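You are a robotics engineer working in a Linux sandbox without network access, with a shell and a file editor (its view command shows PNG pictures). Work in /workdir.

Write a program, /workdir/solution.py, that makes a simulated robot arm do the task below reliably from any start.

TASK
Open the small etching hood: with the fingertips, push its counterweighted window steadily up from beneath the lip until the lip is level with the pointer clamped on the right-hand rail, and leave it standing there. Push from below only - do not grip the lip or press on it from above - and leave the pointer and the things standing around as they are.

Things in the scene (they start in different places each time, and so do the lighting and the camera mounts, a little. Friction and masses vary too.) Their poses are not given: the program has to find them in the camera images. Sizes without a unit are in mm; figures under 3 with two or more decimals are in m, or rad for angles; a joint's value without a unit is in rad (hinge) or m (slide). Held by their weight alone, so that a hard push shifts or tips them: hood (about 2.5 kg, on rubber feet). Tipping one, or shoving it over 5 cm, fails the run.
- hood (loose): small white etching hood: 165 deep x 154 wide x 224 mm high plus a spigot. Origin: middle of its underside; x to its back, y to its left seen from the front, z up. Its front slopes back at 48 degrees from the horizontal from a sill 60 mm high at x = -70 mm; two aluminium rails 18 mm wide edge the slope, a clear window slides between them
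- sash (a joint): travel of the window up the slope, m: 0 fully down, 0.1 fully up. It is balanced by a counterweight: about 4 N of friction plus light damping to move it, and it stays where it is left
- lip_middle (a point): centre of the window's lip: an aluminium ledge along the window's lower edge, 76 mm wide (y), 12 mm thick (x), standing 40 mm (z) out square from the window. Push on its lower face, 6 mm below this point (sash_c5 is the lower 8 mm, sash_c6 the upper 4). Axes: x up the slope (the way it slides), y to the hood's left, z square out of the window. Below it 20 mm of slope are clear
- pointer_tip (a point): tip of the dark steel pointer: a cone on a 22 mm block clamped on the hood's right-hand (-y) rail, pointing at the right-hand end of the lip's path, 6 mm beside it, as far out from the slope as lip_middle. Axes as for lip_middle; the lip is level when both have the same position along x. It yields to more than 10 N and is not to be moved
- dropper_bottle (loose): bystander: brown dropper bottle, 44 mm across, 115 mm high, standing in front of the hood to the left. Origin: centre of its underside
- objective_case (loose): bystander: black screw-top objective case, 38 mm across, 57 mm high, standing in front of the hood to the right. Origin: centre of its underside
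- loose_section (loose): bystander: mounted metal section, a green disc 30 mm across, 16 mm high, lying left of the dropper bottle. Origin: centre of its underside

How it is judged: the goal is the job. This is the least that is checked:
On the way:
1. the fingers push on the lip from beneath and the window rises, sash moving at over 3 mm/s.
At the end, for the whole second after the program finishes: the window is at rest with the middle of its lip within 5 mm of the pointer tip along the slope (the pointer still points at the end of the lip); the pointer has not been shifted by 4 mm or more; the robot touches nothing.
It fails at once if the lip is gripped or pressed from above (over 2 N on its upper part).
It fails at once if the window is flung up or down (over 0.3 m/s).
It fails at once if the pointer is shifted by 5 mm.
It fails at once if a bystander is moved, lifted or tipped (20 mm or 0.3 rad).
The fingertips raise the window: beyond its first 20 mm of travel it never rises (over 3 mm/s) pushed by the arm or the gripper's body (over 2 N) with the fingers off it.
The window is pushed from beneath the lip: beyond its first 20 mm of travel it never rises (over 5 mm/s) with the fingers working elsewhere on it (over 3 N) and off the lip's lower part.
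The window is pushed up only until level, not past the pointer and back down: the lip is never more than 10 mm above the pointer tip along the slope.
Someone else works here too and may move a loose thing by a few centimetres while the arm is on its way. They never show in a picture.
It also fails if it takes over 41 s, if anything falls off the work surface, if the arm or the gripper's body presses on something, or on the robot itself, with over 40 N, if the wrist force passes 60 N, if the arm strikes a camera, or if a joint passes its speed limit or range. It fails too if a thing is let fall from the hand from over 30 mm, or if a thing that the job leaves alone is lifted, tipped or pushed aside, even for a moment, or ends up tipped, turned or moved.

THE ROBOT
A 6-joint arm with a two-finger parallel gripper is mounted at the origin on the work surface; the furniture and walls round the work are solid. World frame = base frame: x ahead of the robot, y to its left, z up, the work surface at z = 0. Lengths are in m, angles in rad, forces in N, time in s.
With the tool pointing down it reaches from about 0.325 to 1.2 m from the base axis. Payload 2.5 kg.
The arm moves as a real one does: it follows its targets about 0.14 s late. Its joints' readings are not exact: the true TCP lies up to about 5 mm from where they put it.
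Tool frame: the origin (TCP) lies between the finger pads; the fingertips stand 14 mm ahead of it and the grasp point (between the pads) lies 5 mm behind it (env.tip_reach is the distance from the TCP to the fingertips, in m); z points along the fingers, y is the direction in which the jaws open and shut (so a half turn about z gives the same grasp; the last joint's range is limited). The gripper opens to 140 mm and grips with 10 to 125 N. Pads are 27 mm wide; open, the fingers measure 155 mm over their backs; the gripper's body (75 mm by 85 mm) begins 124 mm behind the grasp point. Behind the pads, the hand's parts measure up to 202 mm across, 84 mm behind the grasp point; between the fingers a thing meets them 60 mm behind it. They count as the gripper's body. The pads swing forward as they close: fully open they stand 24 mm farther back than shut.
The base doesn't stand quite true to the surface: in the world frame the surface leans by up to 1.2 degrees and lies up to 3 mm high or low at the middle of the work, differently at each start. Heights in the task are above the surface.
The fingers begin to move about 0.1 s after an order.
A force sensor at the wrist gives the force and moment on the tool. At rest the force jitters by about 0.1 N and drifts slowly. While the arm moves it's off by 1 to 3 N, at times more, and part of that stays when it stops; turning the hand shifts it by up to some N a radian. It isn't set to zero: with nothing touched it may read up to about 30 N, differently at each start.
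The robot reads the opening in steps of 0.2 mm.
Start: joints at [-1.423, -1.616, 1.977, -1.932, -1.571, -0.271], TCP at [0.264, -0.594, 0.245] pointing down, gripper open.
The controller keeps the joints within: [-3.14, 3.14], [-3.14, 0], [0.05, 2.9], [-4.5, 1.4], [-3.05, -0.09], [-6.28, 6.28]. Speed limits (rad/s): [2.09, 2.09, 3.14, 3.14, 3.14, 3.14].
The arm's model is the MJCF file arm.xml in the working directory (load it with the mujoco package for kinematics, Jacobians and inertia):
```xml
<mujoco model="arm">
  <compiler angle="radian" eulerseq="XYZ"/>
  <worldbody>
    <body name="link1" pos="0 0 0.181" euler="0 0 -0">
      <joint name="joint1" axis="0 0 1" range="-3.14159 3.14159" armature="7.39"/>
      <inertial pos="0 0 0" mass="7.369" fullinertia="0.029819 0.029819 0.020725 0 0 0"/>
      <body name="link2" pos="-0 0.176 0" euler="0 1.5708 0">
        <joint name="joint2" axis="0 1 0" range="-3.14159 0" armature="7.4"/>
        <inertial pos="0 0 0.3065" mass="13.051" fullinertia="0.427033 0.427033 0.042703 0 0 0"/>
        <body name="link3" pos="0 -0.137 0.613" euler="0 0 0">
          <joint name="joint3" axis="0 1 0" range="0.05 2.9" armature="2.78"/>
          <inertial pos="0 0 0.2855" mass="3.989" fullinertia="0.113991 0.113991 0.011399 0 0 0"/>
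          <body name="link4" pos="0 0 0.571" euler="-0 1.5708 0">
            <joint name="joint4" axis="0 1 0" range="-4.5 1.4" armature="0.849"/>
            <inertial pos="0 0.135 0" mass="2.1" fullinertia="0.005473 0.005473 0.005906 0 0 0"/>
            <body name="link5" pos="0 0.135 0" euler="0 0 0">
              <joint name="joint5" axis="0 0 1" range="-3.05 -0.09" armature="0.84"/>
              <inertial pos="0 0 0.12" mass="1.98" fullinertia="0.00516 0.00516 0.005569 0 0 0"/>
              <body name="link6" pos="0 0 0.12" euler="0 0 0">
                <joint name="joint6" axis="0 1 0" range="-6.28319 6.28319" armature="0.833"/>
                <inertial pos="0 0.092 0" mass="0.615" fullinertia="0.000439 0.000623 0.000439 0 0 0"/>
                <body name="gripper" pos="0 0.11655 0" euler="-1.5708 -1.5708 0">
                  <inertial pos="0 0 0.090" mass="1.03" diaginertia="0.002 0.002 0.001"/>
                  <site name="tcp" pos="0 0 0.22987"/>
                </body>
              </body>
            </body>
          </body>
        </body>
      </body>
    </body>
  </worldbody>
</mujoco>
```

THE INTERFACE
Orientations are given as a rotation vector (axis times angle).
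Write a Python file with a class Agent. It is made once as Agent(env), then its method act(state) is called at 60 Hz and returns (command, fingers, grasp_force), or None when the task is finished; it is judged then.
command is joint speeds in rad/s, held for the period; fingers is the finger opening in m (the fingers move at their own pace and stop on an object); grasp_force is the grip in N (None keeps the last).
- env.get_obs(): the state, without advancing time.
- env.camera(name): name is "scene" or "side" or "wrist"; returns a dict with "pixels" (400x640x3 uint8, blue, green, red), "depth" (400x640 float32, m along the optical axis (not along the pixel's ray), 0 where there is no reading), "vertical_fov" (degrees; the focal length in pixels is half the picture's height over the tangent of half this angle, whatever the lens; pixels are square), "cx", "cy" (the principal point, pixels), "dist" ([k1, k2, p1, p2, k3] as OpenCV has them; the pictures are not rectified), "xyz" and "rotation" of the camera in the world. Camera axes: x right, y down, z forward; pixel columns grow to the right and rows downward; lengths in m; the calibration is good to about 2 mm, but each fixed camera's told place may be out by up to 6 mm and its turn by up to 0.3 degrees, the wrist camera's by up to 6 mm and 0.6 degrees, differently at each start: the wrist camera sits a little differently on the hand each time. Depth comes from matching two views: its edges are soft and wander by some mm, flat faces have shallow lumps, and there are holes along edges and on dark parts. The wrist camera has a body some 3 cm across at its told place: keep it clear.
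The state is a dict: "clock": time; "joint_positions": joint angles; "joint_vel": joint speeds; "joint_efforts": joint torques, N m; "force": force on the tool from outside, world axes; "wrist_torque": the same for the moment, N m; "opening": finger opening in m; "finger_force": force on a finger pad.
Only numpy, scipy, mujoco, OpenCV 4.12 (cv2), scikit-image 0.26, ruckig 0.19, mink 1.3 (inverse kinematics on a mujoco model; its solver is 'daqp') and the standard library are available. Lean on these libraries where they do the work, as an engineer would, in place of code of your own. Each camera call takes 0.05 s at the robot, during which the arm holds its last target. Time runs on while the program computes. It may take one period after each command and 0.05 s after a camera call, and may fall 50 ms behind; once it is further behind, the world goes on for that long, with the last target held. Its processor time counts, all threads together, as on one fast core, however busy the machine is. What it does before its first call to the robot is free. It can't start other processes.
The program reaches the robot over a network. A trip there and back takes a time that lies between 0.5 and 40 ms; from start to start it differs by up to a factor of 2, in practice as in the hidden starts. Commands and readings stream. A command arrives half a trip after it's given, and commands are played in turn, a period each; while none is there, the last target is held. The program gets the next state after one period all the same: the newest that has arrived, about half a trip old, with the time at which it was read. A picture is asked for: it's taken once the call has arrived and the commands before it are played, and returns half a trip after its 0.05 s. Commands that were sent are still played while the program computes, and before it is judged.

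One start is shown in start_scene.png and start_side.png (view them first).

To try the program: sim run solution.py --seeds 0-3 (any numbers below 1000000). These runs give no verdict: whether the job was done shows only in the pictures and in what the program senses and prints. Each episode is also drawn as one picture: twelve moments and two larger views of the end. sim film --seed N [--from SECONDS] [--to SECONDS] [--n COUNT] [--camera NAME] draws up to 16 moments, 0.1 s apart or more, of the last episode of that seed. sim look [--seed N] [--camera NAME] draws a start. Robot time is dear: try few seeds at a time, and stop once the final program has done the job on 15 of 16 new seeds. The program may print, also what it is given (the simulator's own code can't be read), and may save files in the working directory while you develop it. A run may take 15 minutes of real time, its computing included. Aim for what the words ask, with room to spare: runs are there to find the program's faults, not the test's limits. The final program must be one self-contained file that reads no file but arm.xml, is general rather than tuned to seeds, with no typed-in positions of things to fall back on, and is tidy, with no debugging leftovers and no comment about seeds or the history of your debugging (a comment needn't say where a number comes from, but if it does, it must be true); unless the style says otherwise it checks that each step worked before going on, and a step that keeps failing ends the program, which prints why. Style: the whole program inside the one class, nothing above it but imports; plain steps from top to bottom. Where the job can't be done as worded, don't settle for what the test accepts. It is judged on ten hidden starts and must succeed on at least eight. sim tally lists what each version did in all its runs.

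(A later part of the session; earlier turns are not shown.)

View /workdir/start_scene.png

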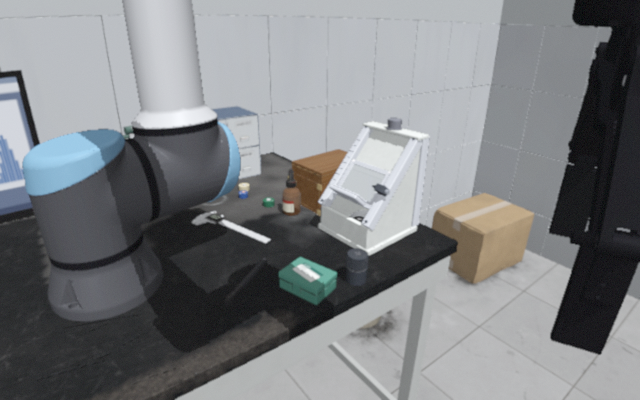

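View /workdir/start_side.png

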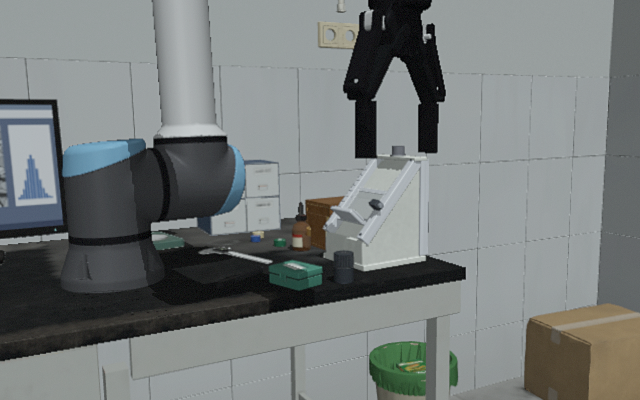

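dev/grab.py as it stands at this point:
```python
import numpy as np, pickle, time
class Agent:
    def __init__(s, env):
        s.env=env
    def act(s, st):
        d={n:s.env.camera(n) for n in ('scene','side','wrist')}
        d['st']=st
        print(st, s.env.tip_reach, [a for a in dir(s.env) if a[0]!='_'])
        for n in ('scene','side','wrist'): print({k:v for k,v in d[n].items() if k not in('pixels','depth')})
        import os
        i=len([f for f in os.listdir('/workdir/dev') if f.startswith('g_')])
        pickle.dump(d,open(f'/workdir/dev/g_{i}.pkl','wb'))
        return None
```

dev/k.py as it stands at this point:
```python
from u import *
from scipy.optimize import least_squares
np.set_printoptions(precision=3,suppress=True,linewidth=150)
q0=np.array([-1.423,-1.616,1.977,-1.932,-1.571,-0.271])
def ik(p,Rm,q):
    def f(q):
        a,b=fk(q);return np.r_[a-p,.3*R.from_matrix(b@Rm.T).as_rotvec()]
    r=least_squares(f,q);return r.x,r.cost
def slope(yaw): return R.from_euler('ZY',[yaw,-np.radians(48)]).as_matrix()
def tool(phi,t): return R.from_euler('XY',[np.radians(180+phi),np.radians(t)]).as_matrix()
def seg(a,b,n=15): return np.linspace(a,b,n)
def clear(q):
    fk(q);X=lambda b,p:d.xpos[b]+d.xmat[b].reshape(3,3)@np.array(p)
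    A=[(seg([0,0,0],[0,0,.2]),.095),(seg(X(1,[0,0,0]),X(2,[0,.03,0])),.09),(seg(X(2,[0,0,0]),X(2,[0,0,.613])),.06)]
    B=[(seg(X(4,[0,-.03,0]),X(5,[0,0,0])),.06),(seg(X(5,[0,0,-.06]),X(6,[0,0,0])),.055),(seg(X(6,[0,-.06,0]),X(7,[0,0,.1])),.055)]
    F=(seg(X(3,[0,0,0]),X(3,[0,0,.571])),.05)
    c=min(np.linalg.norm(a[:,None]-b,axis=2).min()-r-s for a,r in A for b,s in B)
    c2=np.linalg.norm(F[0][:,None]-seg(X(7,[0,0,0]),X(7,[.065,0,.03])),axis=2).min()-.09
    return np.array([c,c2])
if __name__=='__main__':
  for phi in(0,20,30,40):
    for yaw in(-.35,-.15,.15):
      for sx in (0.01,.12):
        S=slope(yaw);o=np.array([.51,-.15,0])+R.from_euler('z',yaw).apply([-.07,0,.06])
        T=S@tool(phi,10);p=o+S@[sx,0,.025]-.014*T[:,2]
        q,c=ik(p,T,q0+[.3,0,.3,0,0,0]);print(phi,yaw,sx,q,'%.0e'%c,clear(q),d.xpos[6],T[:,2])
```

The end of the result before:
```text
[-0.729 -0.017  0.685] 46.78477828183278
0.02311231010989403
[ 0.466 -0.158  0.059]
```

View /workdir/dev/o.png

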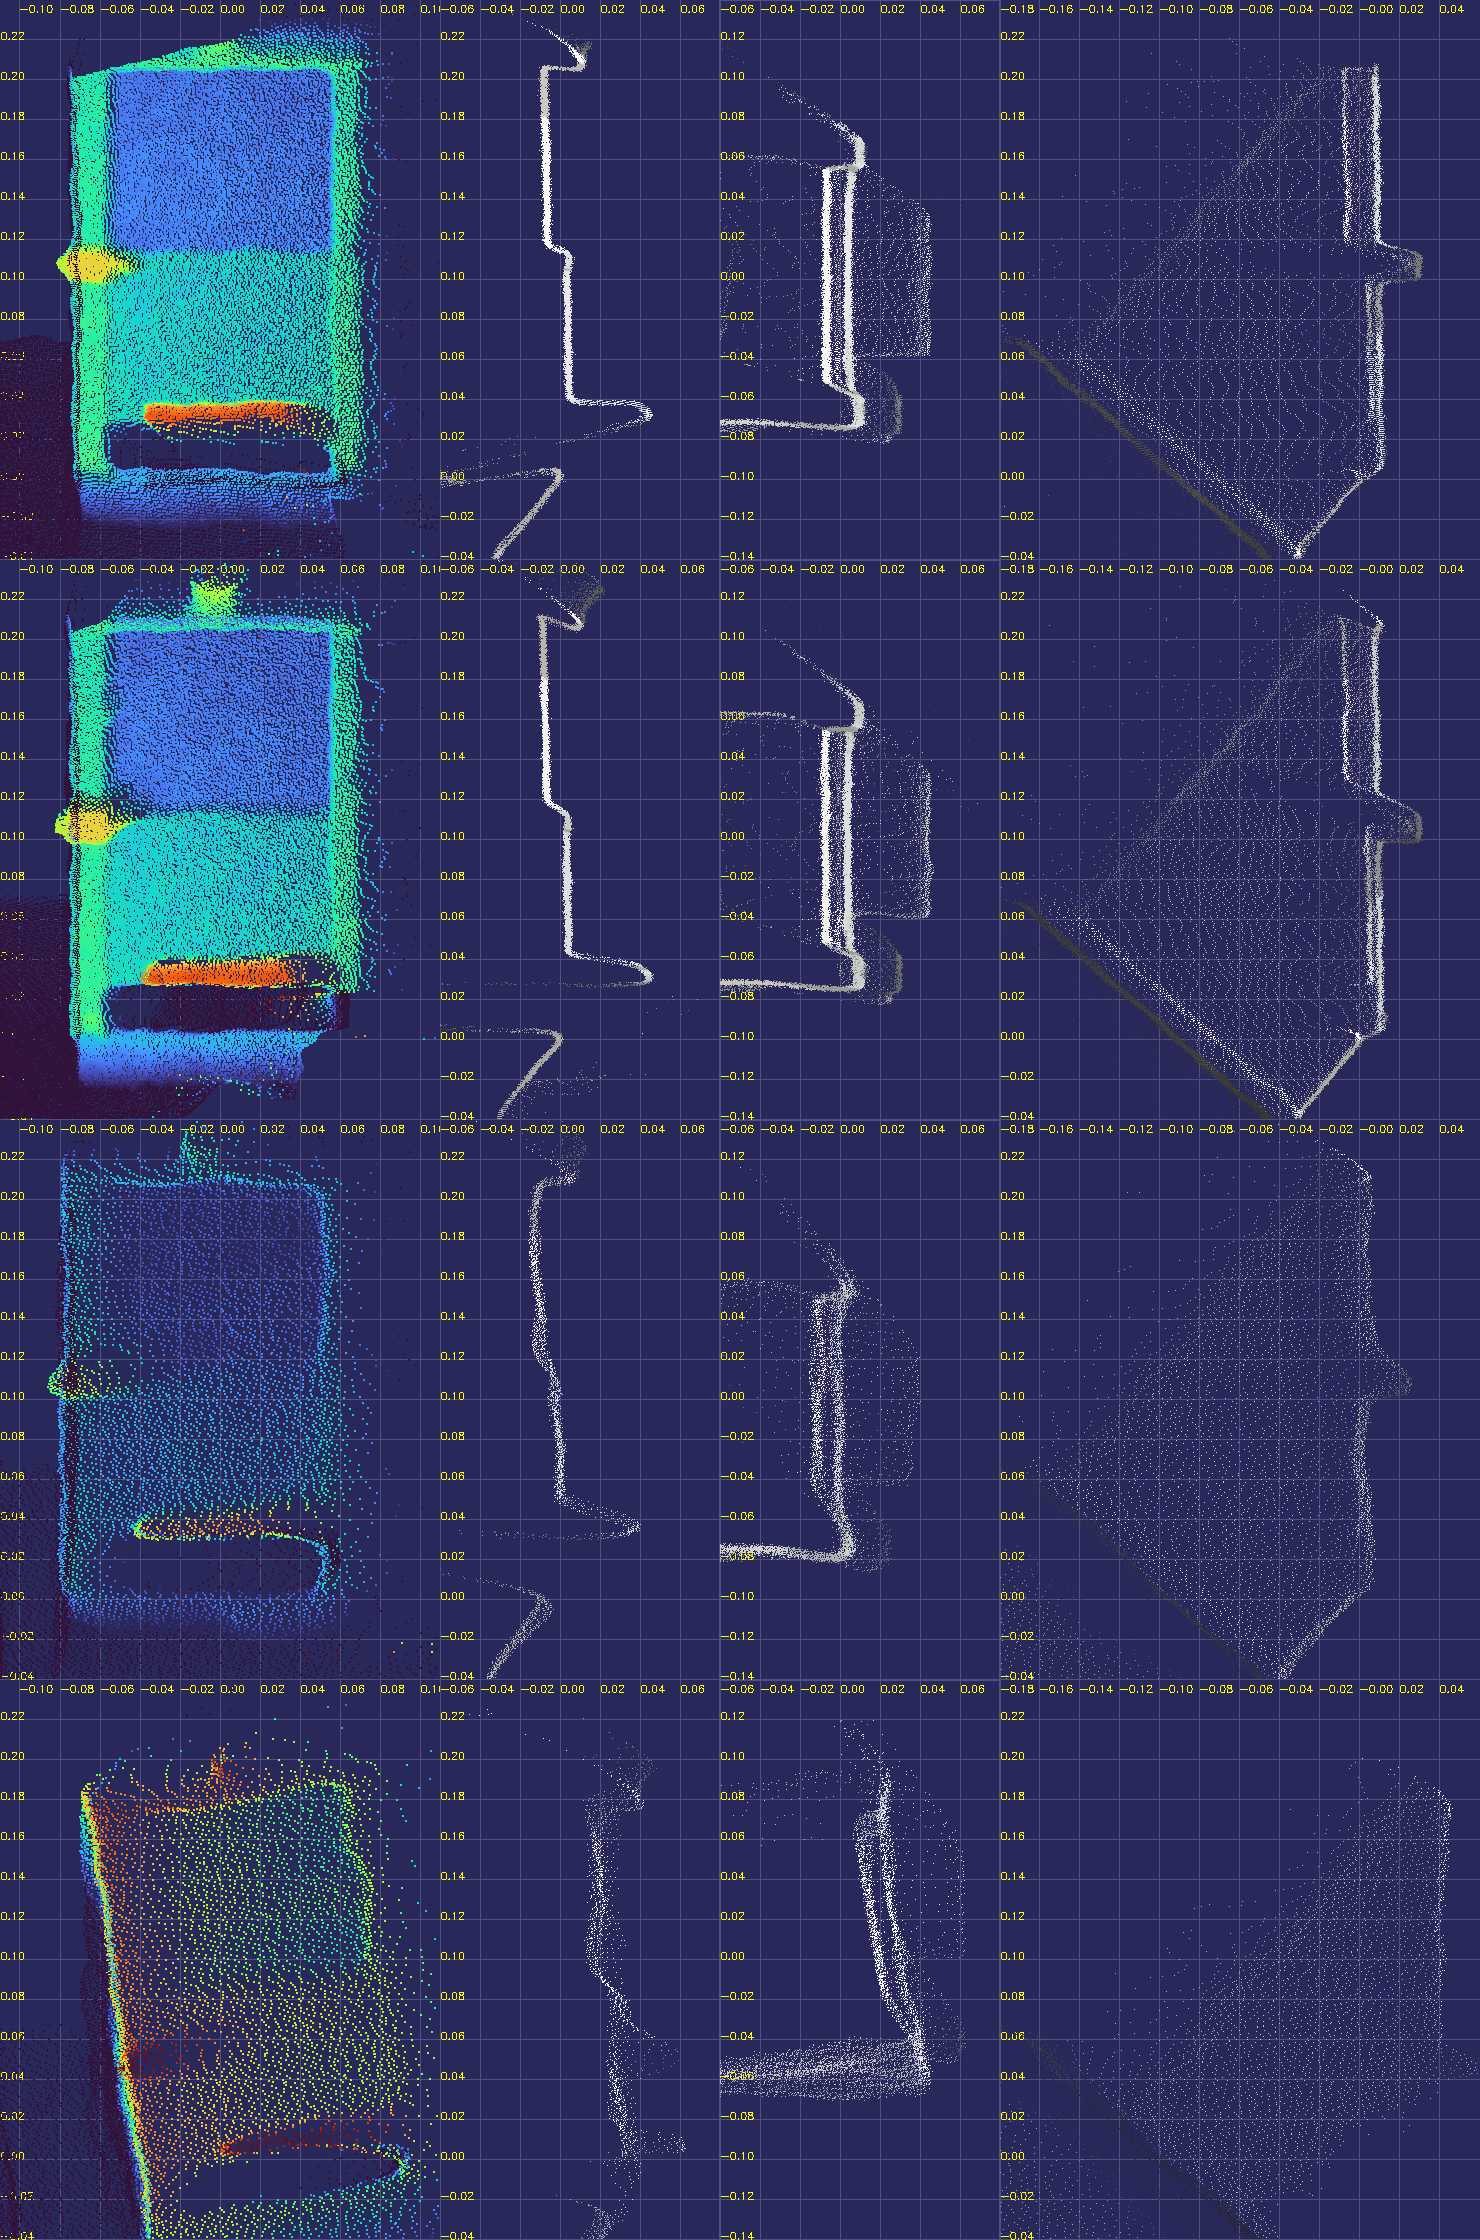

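```bash
cd /workdir; cat > dev/grab.py <<'E'
import numpy as np, pickle
class Agent:
    def __init__(s, env): s.env=env
    def act(s, st):
        d={n:s.env.camera(n) for n in ('scene','side')}
        d['st']=st; k='%d'%abs(d['scene']['xyz'][1]*1e6); print(k)
        pickle.dump(d,open(f'/workdir/dev/g_{k}.pkl','wb'))
E
sim run dev/grab.py --seeds 4-13 | grep -v peaks | tr '\n' ' '; cd dev; cat > h.py <<'E'
from k import *
E=pickle.load(open('ex.pkl','rb'));rows=[]
for names in(['wrist'],['scene']):
    P=[];C=[]
    for g in E:
        p,T=fk(g['st']['joint_positions'])
        for n in names: P.append((cloud(g[n]).reshape(-1,3)-p)@T);C.append(g[n]['pixels'].reshape(-1,3))
    P=np.vstack(P);C=np.vstack(C);k=(abs(P[:,0])<.08)&(abs(P[:,1])<.09)&(P[:,2]<.03);P=P[k];C=np.clip(C[k]*2.+90,0,255)
    rows.append(np.hstack([plot(P,C,2,1,(-.4,.04),(-.1,.1),2000,0,.02,1),plot(P,C,2,0,(-.4,.04),(-.1,.1),2000,0,.02,1)]))
cv2.imwrite('o.png',np.vstack(rows))
E
python h.py
```

View /workdir/dev/o.png

```text
seed 4: ran (1.41 s)   printed:     657274 seed 5: ran (1.41 s)   printed:     660373 seed 6: ran (1.42 s)   printed:     654688 seed 7: ran (1.42 s)   printed:     680904 seed 8: ran (1.42 s)   printed:     660839 seed 9: ran (1.42 s)   printed:     645866 seed 10: ran (1.42 s)   printed:     663007 seed 11: ran (1.42 s)   printed:     654458 seed 12: ran (1.41 s)   printed:     661772 seed 13: ran (1.42 s)   printed:     665287 10 run
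```

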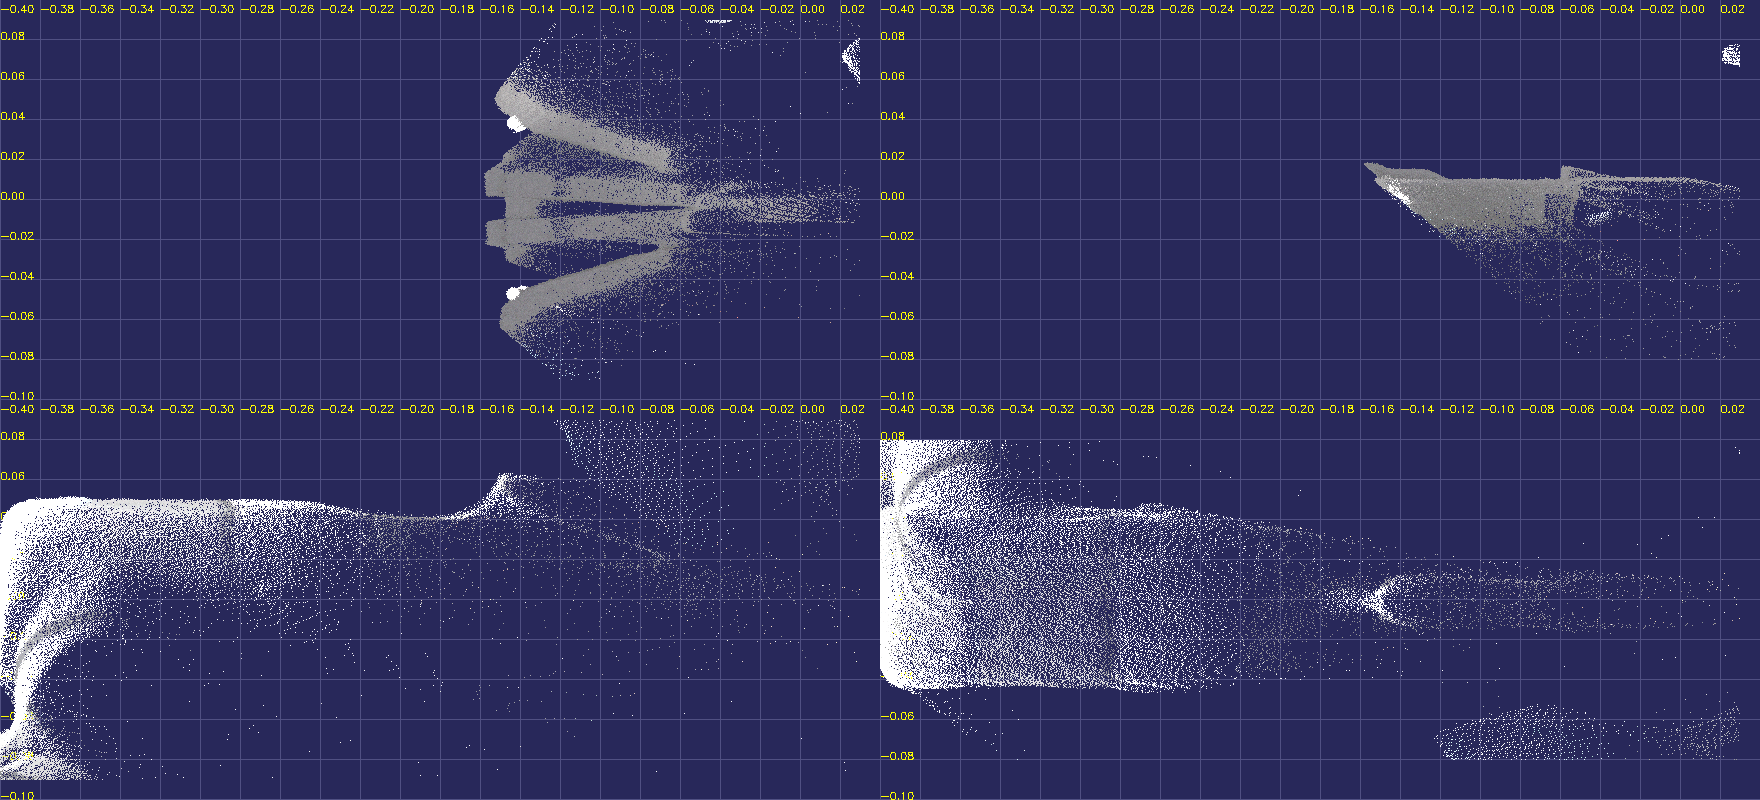

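```bash
cd /workdir; cat > solution.py <<'E'
import cv2
import mink
import mujoco
import numpy as np
import ruckig
from scipy.spatial import cKDTree
from scipy.spatial.transform import Rotation


class Agent:
    """Pushes the hood's window up from beneath its lip until the lip is level with the pointer.

    The hood is described in its slope frame: origin at the middle of the sill's top edge,
    x up the slope, y to the hood's left, z square out of the window. Lengths are in m.
    """

    DT = 1 / 60

    # The hood.
    SLOPE = np.radians(48)
    SILL_HEIGHT = 0.060
    LIP_THICKNESS = 0.012
    LIP_TOP_Z = 0.044
    POINTER_LENGTH = 0.016
    POINTER_TOP_Z = 0.030

    # The push.
    PAD_WIDTH = 0.027
    TILT = np.radians(7)                        # fingers lean up the slope, so only their tips touch
    SWINGS = np.radians(np.arange(25, 56, 2.5))  # hand swung to the right, away from the shoulder
    CONTACT_Z = 0.026                           # where the tips meet the lip's lower face
    ENTRY_GAP = 0.013                           # tips go in this far below the lip
    STANDOFF = 0.11                             # tips wait this far back along the fingers
    FIRST_SHORTFALL = 0.010                     # covers the wrist camera's mounting error
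    PUSH_SPEED = 0.02
    LEVEL = 0.0015                              # pushing stops when the lip is this near
    ACCEPTED = 0.003                            # largest gap accepted at the last look
    BUMP_FORCE = 8.0
    JAM_FORCE = 15.0

    # The arm. Turning the base further left or leaning further back nears the furniture behind it.
    JOINT_LOW = np.array([-2.3, -2.1, 0.2, -4.3, -2.9, -6.1])
    JOINT_HIGH = np.array([-1.15, -0.2, 2.82, 1.2, -0.25, 6.1])
    SELF_CLEARANCE = 0.035

    def __init__(self, env):
        self.env = env
        self.build_arm()
        self.build_hood_surface()
        self.rays = {}
        self.script = self.run()

    def act(self, state):
        self.state = state
        try:
            return next(self.script), 0.0, 20.0
        except StopIteration:
            return None
        except RuntimeError as reason:
            print(f"Stopped: {reason}")
            return None

    # ---------------------------------------------------------------- the job

    def run(self):
        """Yields one joint speed command per period. The fingers stay shut throughout."""
        self.target = np.array(self.state["joint_positions"])
        hood = yield from self.look(("scene", "side"), need_pointer=False)
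        hood = yield from self.line_up(hood)
        for _ in range(3):
            if hood["gap"] <= self.ACCEPTED:
                break
            entered = yield from self.slide_under_lip(hood)
            if entered:
                yield from self.push_until_level(hood)
            hood = yield from self.withdraw()
            if hood["gap"] > self.ACCEPTED:
                hood = yield from self.line_up(hood)
        if abs(hood["gap"]) > self.ACCEPTED:
            raise RuntimeError(f"the lip is left {-hood['gap'] * 1000:+.1f} mm from the pointer")
        print(f"Done: the lip stands {-hood['gap'] * 1000:+.1f} mm from the pointer")

    def line_up(self, hood):
        """Waits in front of the lip, moving again until a fresh look finds the hood as expected."""
        for _ in range(4):
            yield from self.move_joints(self.plan_standoff(hood))
            expected, hood = hood, (yield from self.look(("wrist",)))
            if self.state["opening"] < 0.003 and not self.has_moved(expected, hood, 0.004):
                return hood
        raise RuntimeError("could not line up shut fingers with the lip")

    def slide_under_lip(self, hood):
        """Brings the fingertips in below the lip and checks that the hood is still there."""
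        self.attitude = self.hand_attitude(hood, self.swing)
        self.upslope = hood["axes"][:, 0]
        if not (yield from self.move_line(self.entry_point(hood, self.attitude), 0.07, self.BUMP_FORCE)):
            print("Touched something on the way under the lip")
            return False
        if self.has_moved(hood, (yield from self.look(("wrist",), need_pointer=False)), 0.006):
            print("The hood was moved")
            return False
        return True

    def push_until_level(self, hood):
        """One long stroke that stops short of the pointer, then the rest as the camera measures it."""
        stroke = self.ENTRY_GAP + hood["gap"] - self.FIRST_SHORTFALL
        for _ in range(4):
            goal = self.tcp_pose(self.target)[0] + stroke * self.upslope
            if not (yield from self.move_line(goal, self.PUSH_SPEED, self.JAM_FORCE)):
                print("The window resists")
                return
            seen = yield from self.look(("wrist",))
            if np.linalg.norm(seen["pointer"] - hood["pointer"]) > 0.008:
                print("The hood was moved")
                return
            if seen["gap"] < self.LEVEL:
                return
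            stroke = min(seen["gap"], 2 * self.FIRST_SHORTFALL)

    def withdraw(self):
        """Drops away from the lip, backs out along the fingers and looks at the result."""
        below = self.tcp_pose(self.target)[0] - 0.008 * self.upslope
        for goal, speed in ((below, 0.03), (below - self.STANDOFF * self.attitude[:, 2], 0.1)):
            if not (yield from self.move_line(goal, speed, 2 * self.JAM_FORCE)):
                raise RuntimeError("the hand is caught while backing out")
        return (yield from self.look(("wrist",)))

    @staticmethod
    def has_moved(before, after, tolerance):
        turn = Rotation.from_matrix(after["axes"] @ before["axes"].T).magnitude()
        return np.linalg.norm(after["lip"] - before["lip"]) > tolerance or turn > 0.05

    # ---------------------------------------------------------------- planning

    def hand_attitude(self, hood, swing):
        """Fingers point into the slope, their edge and the wrist camera facing up it."""
        return hood["axes"] @ Rotation.from_euler("XY", [np.pi + swing, self.TILT]).as_matrix()

    def entry_point(self, hood, attitude):
        """TCP position that puts the fingertips' upper edge just below the lip's lower face."""
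        edge = hood["lip"] - (self.LIP_THICKNESS / 2 + self.ENTRY_GAP) * hood["axes"][:, 0]
        return edge - attitude @ [self.PAD_WIDTH / 2, 0, self.env.tip_reach]

    def plan_standoff(self, hood):
        """Picks the least swing that lets the arm do the whole push; returns the waiting joints."""
        for swing in self.SWINGS:
            attitude = self.hand_attitude(hood, swing)
            entry = self.entry_point(hood, attitude)
            top = entry + (self.ENTRY_GAP + hood["gap"]) * hood["axes"][:, 0]
            back = self.STANDOFF * attitude[:, 2]
            postures = [self.solve_ik(point, attitude, self.target)
                        for point in (entry - back, entry, top, top - back)]
            if all(joints is not None and self.is_safe(joints) for joints in postures):
                self.swing = swing
                return postures[0]
        raise RuntimeError("the arm has no room to get under the lip")

    def build_arm(self):
        """Loads the arm and wraps the parts that could meet each other in capsules."""
        spec = mujoco.MjSpec.from_file("arm.xml")
        capsules = [("link1", [0, 0, -0.18, 0, 0, 0.02], 0.095),
                    ("link1", [0, 0, 0, 0, 0.206, 0], 0.09),
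                    ("link2", [0, 0, 0, 0, 0, 0.613], 0.06),
                    ("link4", [0, -0.03, 0, 0, 0.135, 0], 0.06),
                    ("link5", [0, 0, -0.06, 0, 0, 0.12], 0.055),
                    ("link6", [0, -0.06, 0, 0, 0.2, 0], 0.055)]
        for body, ends, radius in capsules:
            spec.body(body).add_geom(type=mujoco.mjtGeom.mjGEOM_CAPSULE, fromto=ends, size=[radius, 0, 0])
        self.model = spec.compile()
        self.arm = mink.Configuration(self.model)
        self.tcp_task = mink.FrameTask("tcp", "site", position_cost=1.0, orientation_cost=0.3, lm_damping=0.1)

    def is_safe(self, joints):
        self.arm.update(joints)
        clearance = min(mujoco.mj_geomDistance(self.model, self.arm.data, shoulder, wrist, 1.0, None)
                        for shoulder in range(3) for wrist in range(3, 6))
        return (clearance > self.SELF_CLEARANCE
                and np.all(joints > self.JOINT_LOW) and np.all(joints < self.JOINT_HIGH))

    def tcp_pose(self, joints):
        self.arm.update(joints)
        site = self.arm.data.site("tcp")
        return site.xpos.copy(), site.xmat.reshape(3, 3).copy()

    def solve_ik(self, position, attitude, joints):
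        """Joints near the given ones that put the TCP at the pose, or None."""
        self.arm.update(joints)
        self.tcp_task.set_target(mink.SE3.from_rotation_and_translation(mink.SO3.from_matrix(attitude), position))
        for _ in range(60):
            self.arm.integrate_inplace(mink.solve_ik(self.arm, [self.tcp_task], 1.0, "daqp", damping=1e-6), 1.0)
            if np.linalg.norm(self.tcp_task.compute_error(self.arm)) < 2e-5:
                return self.arm.q
        return None

    # ---------------------------------------------------------------- moving

    def profile(self, length, speed, acceleration):
        """Share of a smooth rest-to-rest move that is covered at the end of each period."""
        length = max(length, 1e-6)
        request = ruckig.InputParameter(1)
        request.target_position = [length]
        request.max_velocity = [speed]
        request.max_acceleration = [acceleration]
        request.max_jerk = [8 * acceleration]
        trajectory = ruckig.Trajectory(1)
        ruckig.Ruckig(1).calculate(request, trajectory)
        times = np.arange(self.DT, trajectory.duration + self.DT, self.DT)
        return [trajectory.at_time(min(time, trajectory.duration))[0][0] / length for time in times]

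    def step_to(self, joints):
        speeds = (joints - self.target) / self.DT
        self.target = joints
        return speeds

    def settle(self):
        """Holds still until the arm has caught up with its target."""
        for tick in range(90):
            yield np.zeros(6)
            if tick > 12 and np.abs(self.state["joint_positions"] - self.target).max() < 3e-4:
                return
        self.target = np.array(self.state["joint_positions"])

    def move_joints(self, goal):
        start = self.target
        for share in self.profile(np.abs(goal - start).max(), 1.0, 1.5):
            yield self.step_to(start + share * (goal - start))
        yield from self.settle()

    def move_line(self, goal, speed, force_limit):
        """Moves the TCP straight to the goal; stops and returns False if the force changes too much."""
        start, attitude = self.tcp_pose(self.target)
        turn = Rotation.from_matrix(self.attitude @ attitude.T).as_rotvec()
        force_at_rest = np.array(self.state["force"])
        load = np.zeros(3)
        for share in self.profile(np.linalg.norm(goal - start), speed, 0.2):
            load += 0.4 * (self.state["force"] - force_at_rest - load)
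            if np.linalg.norm(load) > force_limit:
                yield from self.settle()
                return False
            joints = self.solve_ik(start + share * (goal - start),
                                   Rotation.from_rotvec(share * turn).as_matrix() @ attitude, self.target)
            if joints is None:
                raise RuntimeError("the straight path is out of reach")
            yield self.step_to(joints)
        yield from self.settle()
        return True

    # ---------------------------------------------------------------- seeing

    def look(self, cameras, need_pointer=True):
        """Measures the hood: its slope axes, the lip and the pointer, and the gap between those two."""
        for _ in range(4):
            clouds = [self.point_cloud(name, self.env.camera(name)) for name in cameras]
            hood = self.measure_hood(*(np.concatenate(part) for part in zip(*clouds)))
            yield np.zeros(6)
            if hood is not None and (hood["pointer"] is not None or not need_pointer):
                return hood
        raise RuntimeError(f"cannot make out the hood, its lip or its pointer ({', '.join(cameras)} camera)")

    def point_cloud(self, name, picture):
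        """World points at the hood's heights, with their normals (zero if unsure) and brightness."""
        depth = np.where(picture["depth"] > 0, picture["depth"], np.nan)
        height, width = depth.shape
        if name not in self.rays:
            focal = height / 2 / np.tan(np.radians(picture["vertical_fov"]) / 2)
            matrix = np.array([[focal, 0, picture["cx"]], [0, focal, picture["cy"]], [0, 0, 1]])
            pixels = np.dstack(np.meshgrid(np.arange(width), np.arange(height))).astype(np.float32)
            flat = cv2.undistortPoints(pixels.reshape(-1, 1, 2), matrix, np.asarray(picture["dist"]))
            self.rays[name] = np.dstack([flat.reshape(height, width, 2), np.ones_like(depth)])
        turn = Rotation.from_rotvec(picture["rotation"]).as_matrix()
        sight = cv2.transform(self.rays[name] * depth[..., None], turn)
        points = sight + picture["xyz"]
        reach = np.hypot(points[..., 0], points[..., 1])
        keep = (points[..., 2] > 0.012) & (points[..., 2] < 0.23) & (reach > 0.3) & (reach < 1.2)

        across, down = (np.roll(sight, -3, axis) - np.roll(sight, 3, axis) for axis in (1, 0))
        normals = np.cross(down[keep], across[keep])
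        normals /= np.linalg.norm(normals, axis=1, keepdims=True) + 1e-12
        facing = -np.sum(normals * sight[keep], axis=1) / np.linalg.norm(sight[keep], axis=1)
        normals[~(facing > 0.2)] = 0
        return points[keep], normals, cv2.cvtColor(picture["pixels"], cv2.COLOR_BGR2GRAY)[keep]

    def measure_hood(self, points, normals, brightness):
        frame = self.spot_slope(points, normals)
        if frame is not None:
            frame = self.fit_hood(points, normals, *frame)
        if frame is None:
            return None
        origin, axes = frame
        x, y, z = ((points - origin) @ axes).T
        rails = (abs(abs(y) - 0.065) < 0.008) & (abs(z - 0.0095) < 0.004) & (x > 0) & (x < 0.2)
        if rails.sum() < 50:
            return None
        bright = brightness > 0.5 * np.median(brightness[rails])
        dark = brightness < 0.8 * np.median(brightness[rails])
        on_track = (x > 0.01) & (x < 0.17)
        lip_x = self.band_middle(
            x[on_track & bright & (abs(y) < 0.033) & (abs(z - self.LIP_TOP_Z) < 0.009)], self.LIP_THICKNESS)
        pointer_x = self.band_middle(
            x[on_track & dark & (abs(y + 0.066) < 0.01) & (abs(z - self.POINTER_TOP_Z) < 0.006)], self.POINTER_LENGTH)
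        if lip_x is None:
            return None
        hood = {"axes": axes, "lip": origin + axes @ [lip_x, 0, self.CONTACT_Z], "pointer": None, "gap": 0.0}
        if pointer_x is not None:
            hood.update(pointer=origin + axes @ [pointer_x, -0.044, 0.024], gap=pointer_x - lip_x)
        return hood

    @staticmethod
    def band_middle(values, width):
        """Middle of the densest band of about this width among the values, or None if they are few."""
        if len(values) < 20:
            return None
        values = np.sort(values)
        span = 1.5 * width
        ends = np.searchsorted(values, values + span)
        first = np.argmax(ends - np.arange(len(values)))
        return np.percentile(values[first:ends[first]], [15, 85]).mean()

    def spot_slope(self, points, normals):
        """Rough slope frame: surfaces with the slope's pitch vote for where its sill is."""
        pitched = (abs(normals[:, 2] - np.cos(self.SLOPE)) < 0.1) & (points[:, 2] > self.SILL_HEIGHT)
        if pitched.sum() < 200:
            return None
        stride = 1 + pitched.sum() // 1500
        points, normals = points[pitched][::stride], normals[pitched][::stride]
        backward = -normals[:, :2] / np.linalg.norm(normals[:, :2], axis=1, keepdims=True)
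        sills = points[:, :2] - backward * (points[:, 2:] - self.SILL_HEIGHT) / np.tan(self.SLOPE)
        votes = np.hstack([sills, 0.25 * backward])
        tree = cKDTree(votes)
        best = np.argmax(tree.query_ball_point(votes, 0.08, return_length=True))
        vote = np.median(votes[tree.query_ball_point(votes[best], 0.11)], axis=0)
        axes = Rotation.from_euler("ZY", [np.arctan2(vote[3], vote[2]), -self.SLOPE]).as_matrix()
        return np.append(vote[:2], self.SILL_HEIGHT), axes

    def build_hood_surface(self):
        """Samples the hood's faces that show from the front right, in the slope frame."""
        def face(xs, ys, zs, normal):
            ticks = [np.arange(low, high + 1e-6, 0.003) for low, high in (xs, ys, zs)]
            grid = np.stack(np.meshgrid(*ticks), axis=-1).reshape(-1, 3)
            return np.hstack([grid, np.tile(normal, (len(grid), 1))])

        upright = np.vstack([face((0, 0), (-0.069, 0.069), (-0.048, -0.003), (-1, 0, 0)),     # sill
                             face((0.003, 0.14), (-0.072, -0.072), (-0.048, 0.15), (0, -1, 0))])  # right wall
        upright = Rotation.from_euler("y", self.SLOPE).apply(upright.reshape(-1, 3)).reshape(-1, 6)
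        surface = np.vstack([upright[upright[:, 2] < 0],
                             face((0.005, 0.2), (-0.071, -0.058), (0.0095, 0.0095), (0, 0, 1)),  # right rail
                             face((0.005, 0.2), (0.058, 0.071), (0.0095, 0.0095), (0, 0, 1)),    # left rail
                             face((0.03, 0.2), (0.055, 0.055), (-0.005, 0.007), (0, -1, 0)),     # its inner side
                             face((0.04, 0.2), (-0.051, 0.051), (0.004, 0.004), (0, 0, 1)),      # window
                             face((0.11, 0.2), (-0.051, 0.051), (-0.007, -0.007), (0, 0, 1))])   # panel behind it
        self.surface_points, self.surface_normals = surface[:, :3], surface[:, 3:]
        self.surface_tree = cKDTree(np.hstack([self.surface_points, 0.03 * self.surface_normals]))

    def fit_hood(self, points, normals, origin, axes):
        """Refines the slope frame by point-to-plane ICP; None if the hood's shape does not fit."""
        near = np.linalg.norm(points - (origin + axes @ [0.1, 0, -0.03]), axis=1) < 0.17
        near &= normals.any(axis=1)
        stride = 1 + near.sum() // 2500
        points, normals = points[near][::stride], normals[near][::stride]
        for scale in np.geomspace(0.02, 0.0015, 14):
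            local = (points - origin) @ axes
            distance, index = self.surface_tree.query(np.hstack([local, 0.03 * normals @ axes]),
                                                      distance_upper_bound=0.008 + 2 * scale)
            matched = np.isfinite(distance)
            if matched.sum() < 200:
                return None
            local, index = local[matched], index[matched]
            normal = self.surface_normals[index]
            error = np.sum((local - self.surface_points[index]) * normal, axis=1)
            jacobian = np.hstack([np.cross(local, normal), normal])
            weighted = jacobian.T / (1 + (error / scale) ** 2)
            step = np.linalg.solve(weighted @ jacobian + np.diag([0.1] * 3 + [3.0] * 3), weighted @ error)
            origin, axes = origin + axes @ step[3:], axes @ Rotation.from_rotvec(step[:3]).as_matrix()
        upright = axes[2] @ [np.sin(self.SLOPE), 0, np.cos(self.SLOPE)] > np.cos(0.1)
        return (origin, axes) if upright and np.median(abs(error)) < 0.003 else None
E
cat > dev/t.py <<'E'
import sys,glob,time,os;sys.path.insert(0,'/workdir');sys.path.insert(0,'/workdir/dev')
from k import *
os.chdir('/workdir')
from solution import Agent
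class Env: tip_reach=.014
A=Agent(Env());A.target=q0
def meas(g,names):
    t=time.process_time();cl=[np.concatenate(p) for p in zip(*[A.point_cloud(n,g[n]) for n in names])]
    h=A.measure_hood(*cl);t=time.process_time()-t
    if h is None: print('none');return None,cl,None
    f0=A.spot_slope(*cl[:2]);f=A.fit_hood(*cl[:2],*f0)
    print('rough',f0[0],'o',f[0],'ypr',R.from_matrix(f[1]).as_euler('ZYX',degrees=True).round(1),'lip %.1f gap %.1f t %.2f'%(1e3*(h['lip']-f[0])@f[1][:,0],1e3*h['gap'],t),end=' ')
    return h,cl,f
if __name__=='__main__':
  for fn in sorted(glob.glob('dev/g_*.pkl')):
    h,cl,f=meas(pickle.load(open(fn,'rb')),('scene','side'))
    if h:
        try: t=time.process_time();q=A.plan_standoff(h);print(np.degrees(A.swing),q,'%.2f'%(time.process_time()-t),min(fk(x)[0][2] for x in np.linspace(q0,q,20)).round(3))
        except RuntimeError as e: print(e)
  for g in pickle.load(open('dev/ex.pkl','rb')):
    h,cl,f=meas(g,('wrist',));print()
    L=(cl[0]-f[0])@f[1];N=cl[1]@f[1];dd,i=A.surface_tree.query(np.c_[L,.03*N],distance_upper_bound=.008);k=np.isfinite(dd);i=i[k]
    e=((L[k]-A.surface_points[i])*A.surface_normals[i]).sum(1);key=np.c_[A.surface_normals[i],(A.surface_points[i]*A.surface_normals[i]).sum(1)*1e3,np.sign(A.surface_points[i,1])].round(2)
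    for u in np.unique(key,axis=0): m_=(key==u).all(1);print('   ',u,m_.sum(),round(np.median(e[m_])*1e3,2))
E
python dev/t.py
```

```text
rough [ 0.435 -0.121  0.06 ] o [ 0.433 -0.123  0.055] ypr [-11.5 -48.9   2.8] lip 34.3 gap 51.9 t 0.09 37.5 [-1.92  -1.805  2.604 -1.305 -0.99  -2.362] 0.02 0.115
rough [ 0.455 -0.169  0.06 ] o [ 0.45  -0.172  0.06 ] ypr [ -4.3 -47.5   1.4] lip 25.8 gap 30.1 t 0.05 25.0 [-1.894 -1.93   2.592 -1.36  -0.919 -2.314] 0.00 0.135
rough [ 0.477 -0.161  0.06 ] o [ 0.47  -0.162  0.058] ypr [  1.2 -47.    1.2] lip 30.3 gap 75.8 t 0.05 25.0 [-1.747 -1.852  2.542 -1.425 -0.884 -2.26 ] 0.00 0.137
rough [ 0.461 -0.119  0.06 ] o [ 0.457 -0.129  0.061] ypr [  2.9 -47.9  -0.3] lip 42.2 gap 36.6 t 0.05 25.0 [-1.79  -1.96   2.576 -1.325 -0.911 -2.326] 0.00 0.149
rough [ 0.426 -0.152  0.06 ] o [ 0.427 -0.16   0.058] ypr [-11.1 -49.2   0.3] lip 38.9 gap 82.9 t 0.05 35.0 [-1.961 -1.854  2.59  -1.296 -0.966 -2.367] 0.01 0.128
rough [ 0.449 -0.105  0.06 ] o [ 0.452 -0.103  0.062] ypr [ -0.7 -47.3  -0.7] lip 33.6 gap 66.2 t 0.05 29.999999999999996 [-1.828 -1.982  2.607 -1.281 -0.953 -2.329] 0.01 0.142
rough [ 0.43 -0.14  0.06] o [ 0.43  -0.141  0.059] ypr [  2.2 -48.6  -0.4] lip 41.3 gap 68.0 t 0.05 25.0 [-1.888 -1.95   2.578 -1.289 -0.969 -2.402] 0.00 0.144
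rough [ 0.442 -0.173  0.06 ] o [ 0.443 -0.175  0.059] ypr [ -7.1 -47.6   2.5] lip 28.7 gap 62.8 t 0.05 25.0 [-1.939 -1.95   2.605 -1.336 -0.927 -2.321] 0.00 0.135
rough [ 0.468 -0.104  0.06 ] o [ 0.464 -0.111  0.052] ypr [ -5.3 -49.    0.6] lip 43.1 gap 80.2 t 0.05 32.5 [-1.811 -1.911  2.618 -1.325 -0.902 -2.313] 0.01 0.131
rough [ 0.432 -0.154  0.06 ] o [ 0.436 -0.153  0.059] ypr [ -1.6 -49.4   0.6] lip 26.6 gap 76.4 t 0.05 25.0 [-1.947 -1.931  2.608 -1.314 -0.968 -2.417] 0.00 0.131
rough [ 0.435 -0.14   0.06 ] o [ 0.438 -0.143  0.065] ypr [ -1.7 -47.3   2.2] lip 41.0 gap 33.3 t 0.05 25.0 [-1.872 -1.968  2.574 -1.283 -0.947 -2.335] 0.00 0.151
rough [ 0.441 -0.171  0.06 ] o [ 0.438 -0.177  0.06 ] ypr [ -2.9 -48.5   0.9] lip 34.9 gap 40.9 t 0.05 25.0 [-1.903 -1.905  2.572 -1.343 -0.928 -2.353] 0.00 0.139
rough [ 0.441 -0.142  0.06 ] o [ 0.438 -0.146  0.056] ypr [-13.8 -48.5   1.5] lip 43.6 gap 32.9 t 0.05 37.5 [-1.918 -1.843  2.597 -1.3   -0.942 -2.321] 0.02 0.126
rough [ 0.464 -0.158  0.06 ] o [ 0.465 -0.158  0.06 ] ypr [  1.5 -47.5   0. ] lip 33.6 gap 72.6 t 0.07 
    [-0.67  0.    0.74  0.   -1.  ] 1144 0.23
    [-0.67  0.    0.74  0.    1.  ] 783 -0.22
    [  0.  -1.   0. -55.   1.] 282 -0.85
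    [ 0. -1.  0. 72. -1.] 440 0.23
    [ 0.  0.  1. -7. -1.] 2114 0.31
    [ 0.  0.  1. -7.  1.] 2335 0.19
    [ 0.  0.  1.  4. -1.] 1861 -0.31
    [0. 0. 1. 4. 1.] 1955 -0.24
    [ 0.   0.   1.   9.5 -1. ] 1012 -0.17
    [0.  0.  1.  9.5 1. ] 508 0.06
rough [ 0.462 -0.158  0.06 ] o [ 0.465 -0.156  0.06 ] ypr [  0.9 -47.6   0.5] lip 33.2 gap 74.1 t 0.05 
    [-0.67  0.    0.74  0.   -1.  ] 1366 0.04
    [-0.67  0.    0.74  0.    1.  ] 1088 -0.07
    [  0.  -1.   0. -55.   1.] 290 0.03
    [ 0. -1.  0. 72. -1.] 15 0.87
    [ 0.  0.  1. -7. -1.] 1317 0.24
    [ 0.  0.  1. -7.  1.] 1849 0.13
    [ 0.  0.  1.  4. -1.] 2395 -0.12
    [0. 0. 1. 4. 1.] 2471 -0.12
    [ 0.   0.   1.   9.5 -1. ] 796 0.16
    [0.  0.  1.  9.5 1. ] 767 0.13
rough [ 0.464 -0.16   0.06 ] o [ 0.465 -0.158  0.06 ] ypr [  0.9 -47.4   0.3] lip 32.0 gap 73.8 t 0.06 
    [-0.67  0.    0.74  0.   -1.  ] 1794 0.16
    [-0.67  0.    0.74  0.    1.  ] 484 -0.2
    [  0.  -1.   0. -55.   1.] 326 -0.67
    [ 0. -1.  0. 72. -1.] 774 0.04
    [ 0.  0.  1. -7. -1.] 2357 0.36
    [ 0.  0.  1. -7.  1.] 2521 0.17
    [ 0.  0.  1.  4. -1.] 2321 -0.22
    [0. 0. 1. 4. 1.] 2015 -0.22
    [ 0.   0.   1.   9.5 -1. ] 1172 -0.21
    [0.  0.  1.  9.5 1. ] 493 0.22
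rough [ 0.462 -0.156  0.06 ] o [ 0.465 -0.157  0.06 ] ypr [  0.9 -47.4   0.4] lip 30.9 gap 74.9 t 0.21 
    [-0.67  0.    0.74  0.   -1.  ] 2437 -0.01
    [-0.67  0.    0.74  0.    1.  ] 1779 -0.02
    [  0.  -1.   0. -55.   1.] 259 -0.11
    [ 0. -1.  0. 72. -1.] 45 -0.35
    [ 0.  0.  1. -7. -1.] 833 0.17
    [ 0.  0.  1. -7.  1.] 1855 0.11
    [ 0.  0.  1.  4. -1.] 2523 -0.08
    [0. 0. 1. 4. 1.] 2200 -0.13
    [ 0.   0.   1.   9.5 -1. ] 854 0.13
    [0.  0.  1.  9.5 1. ] 859 -0.03
```

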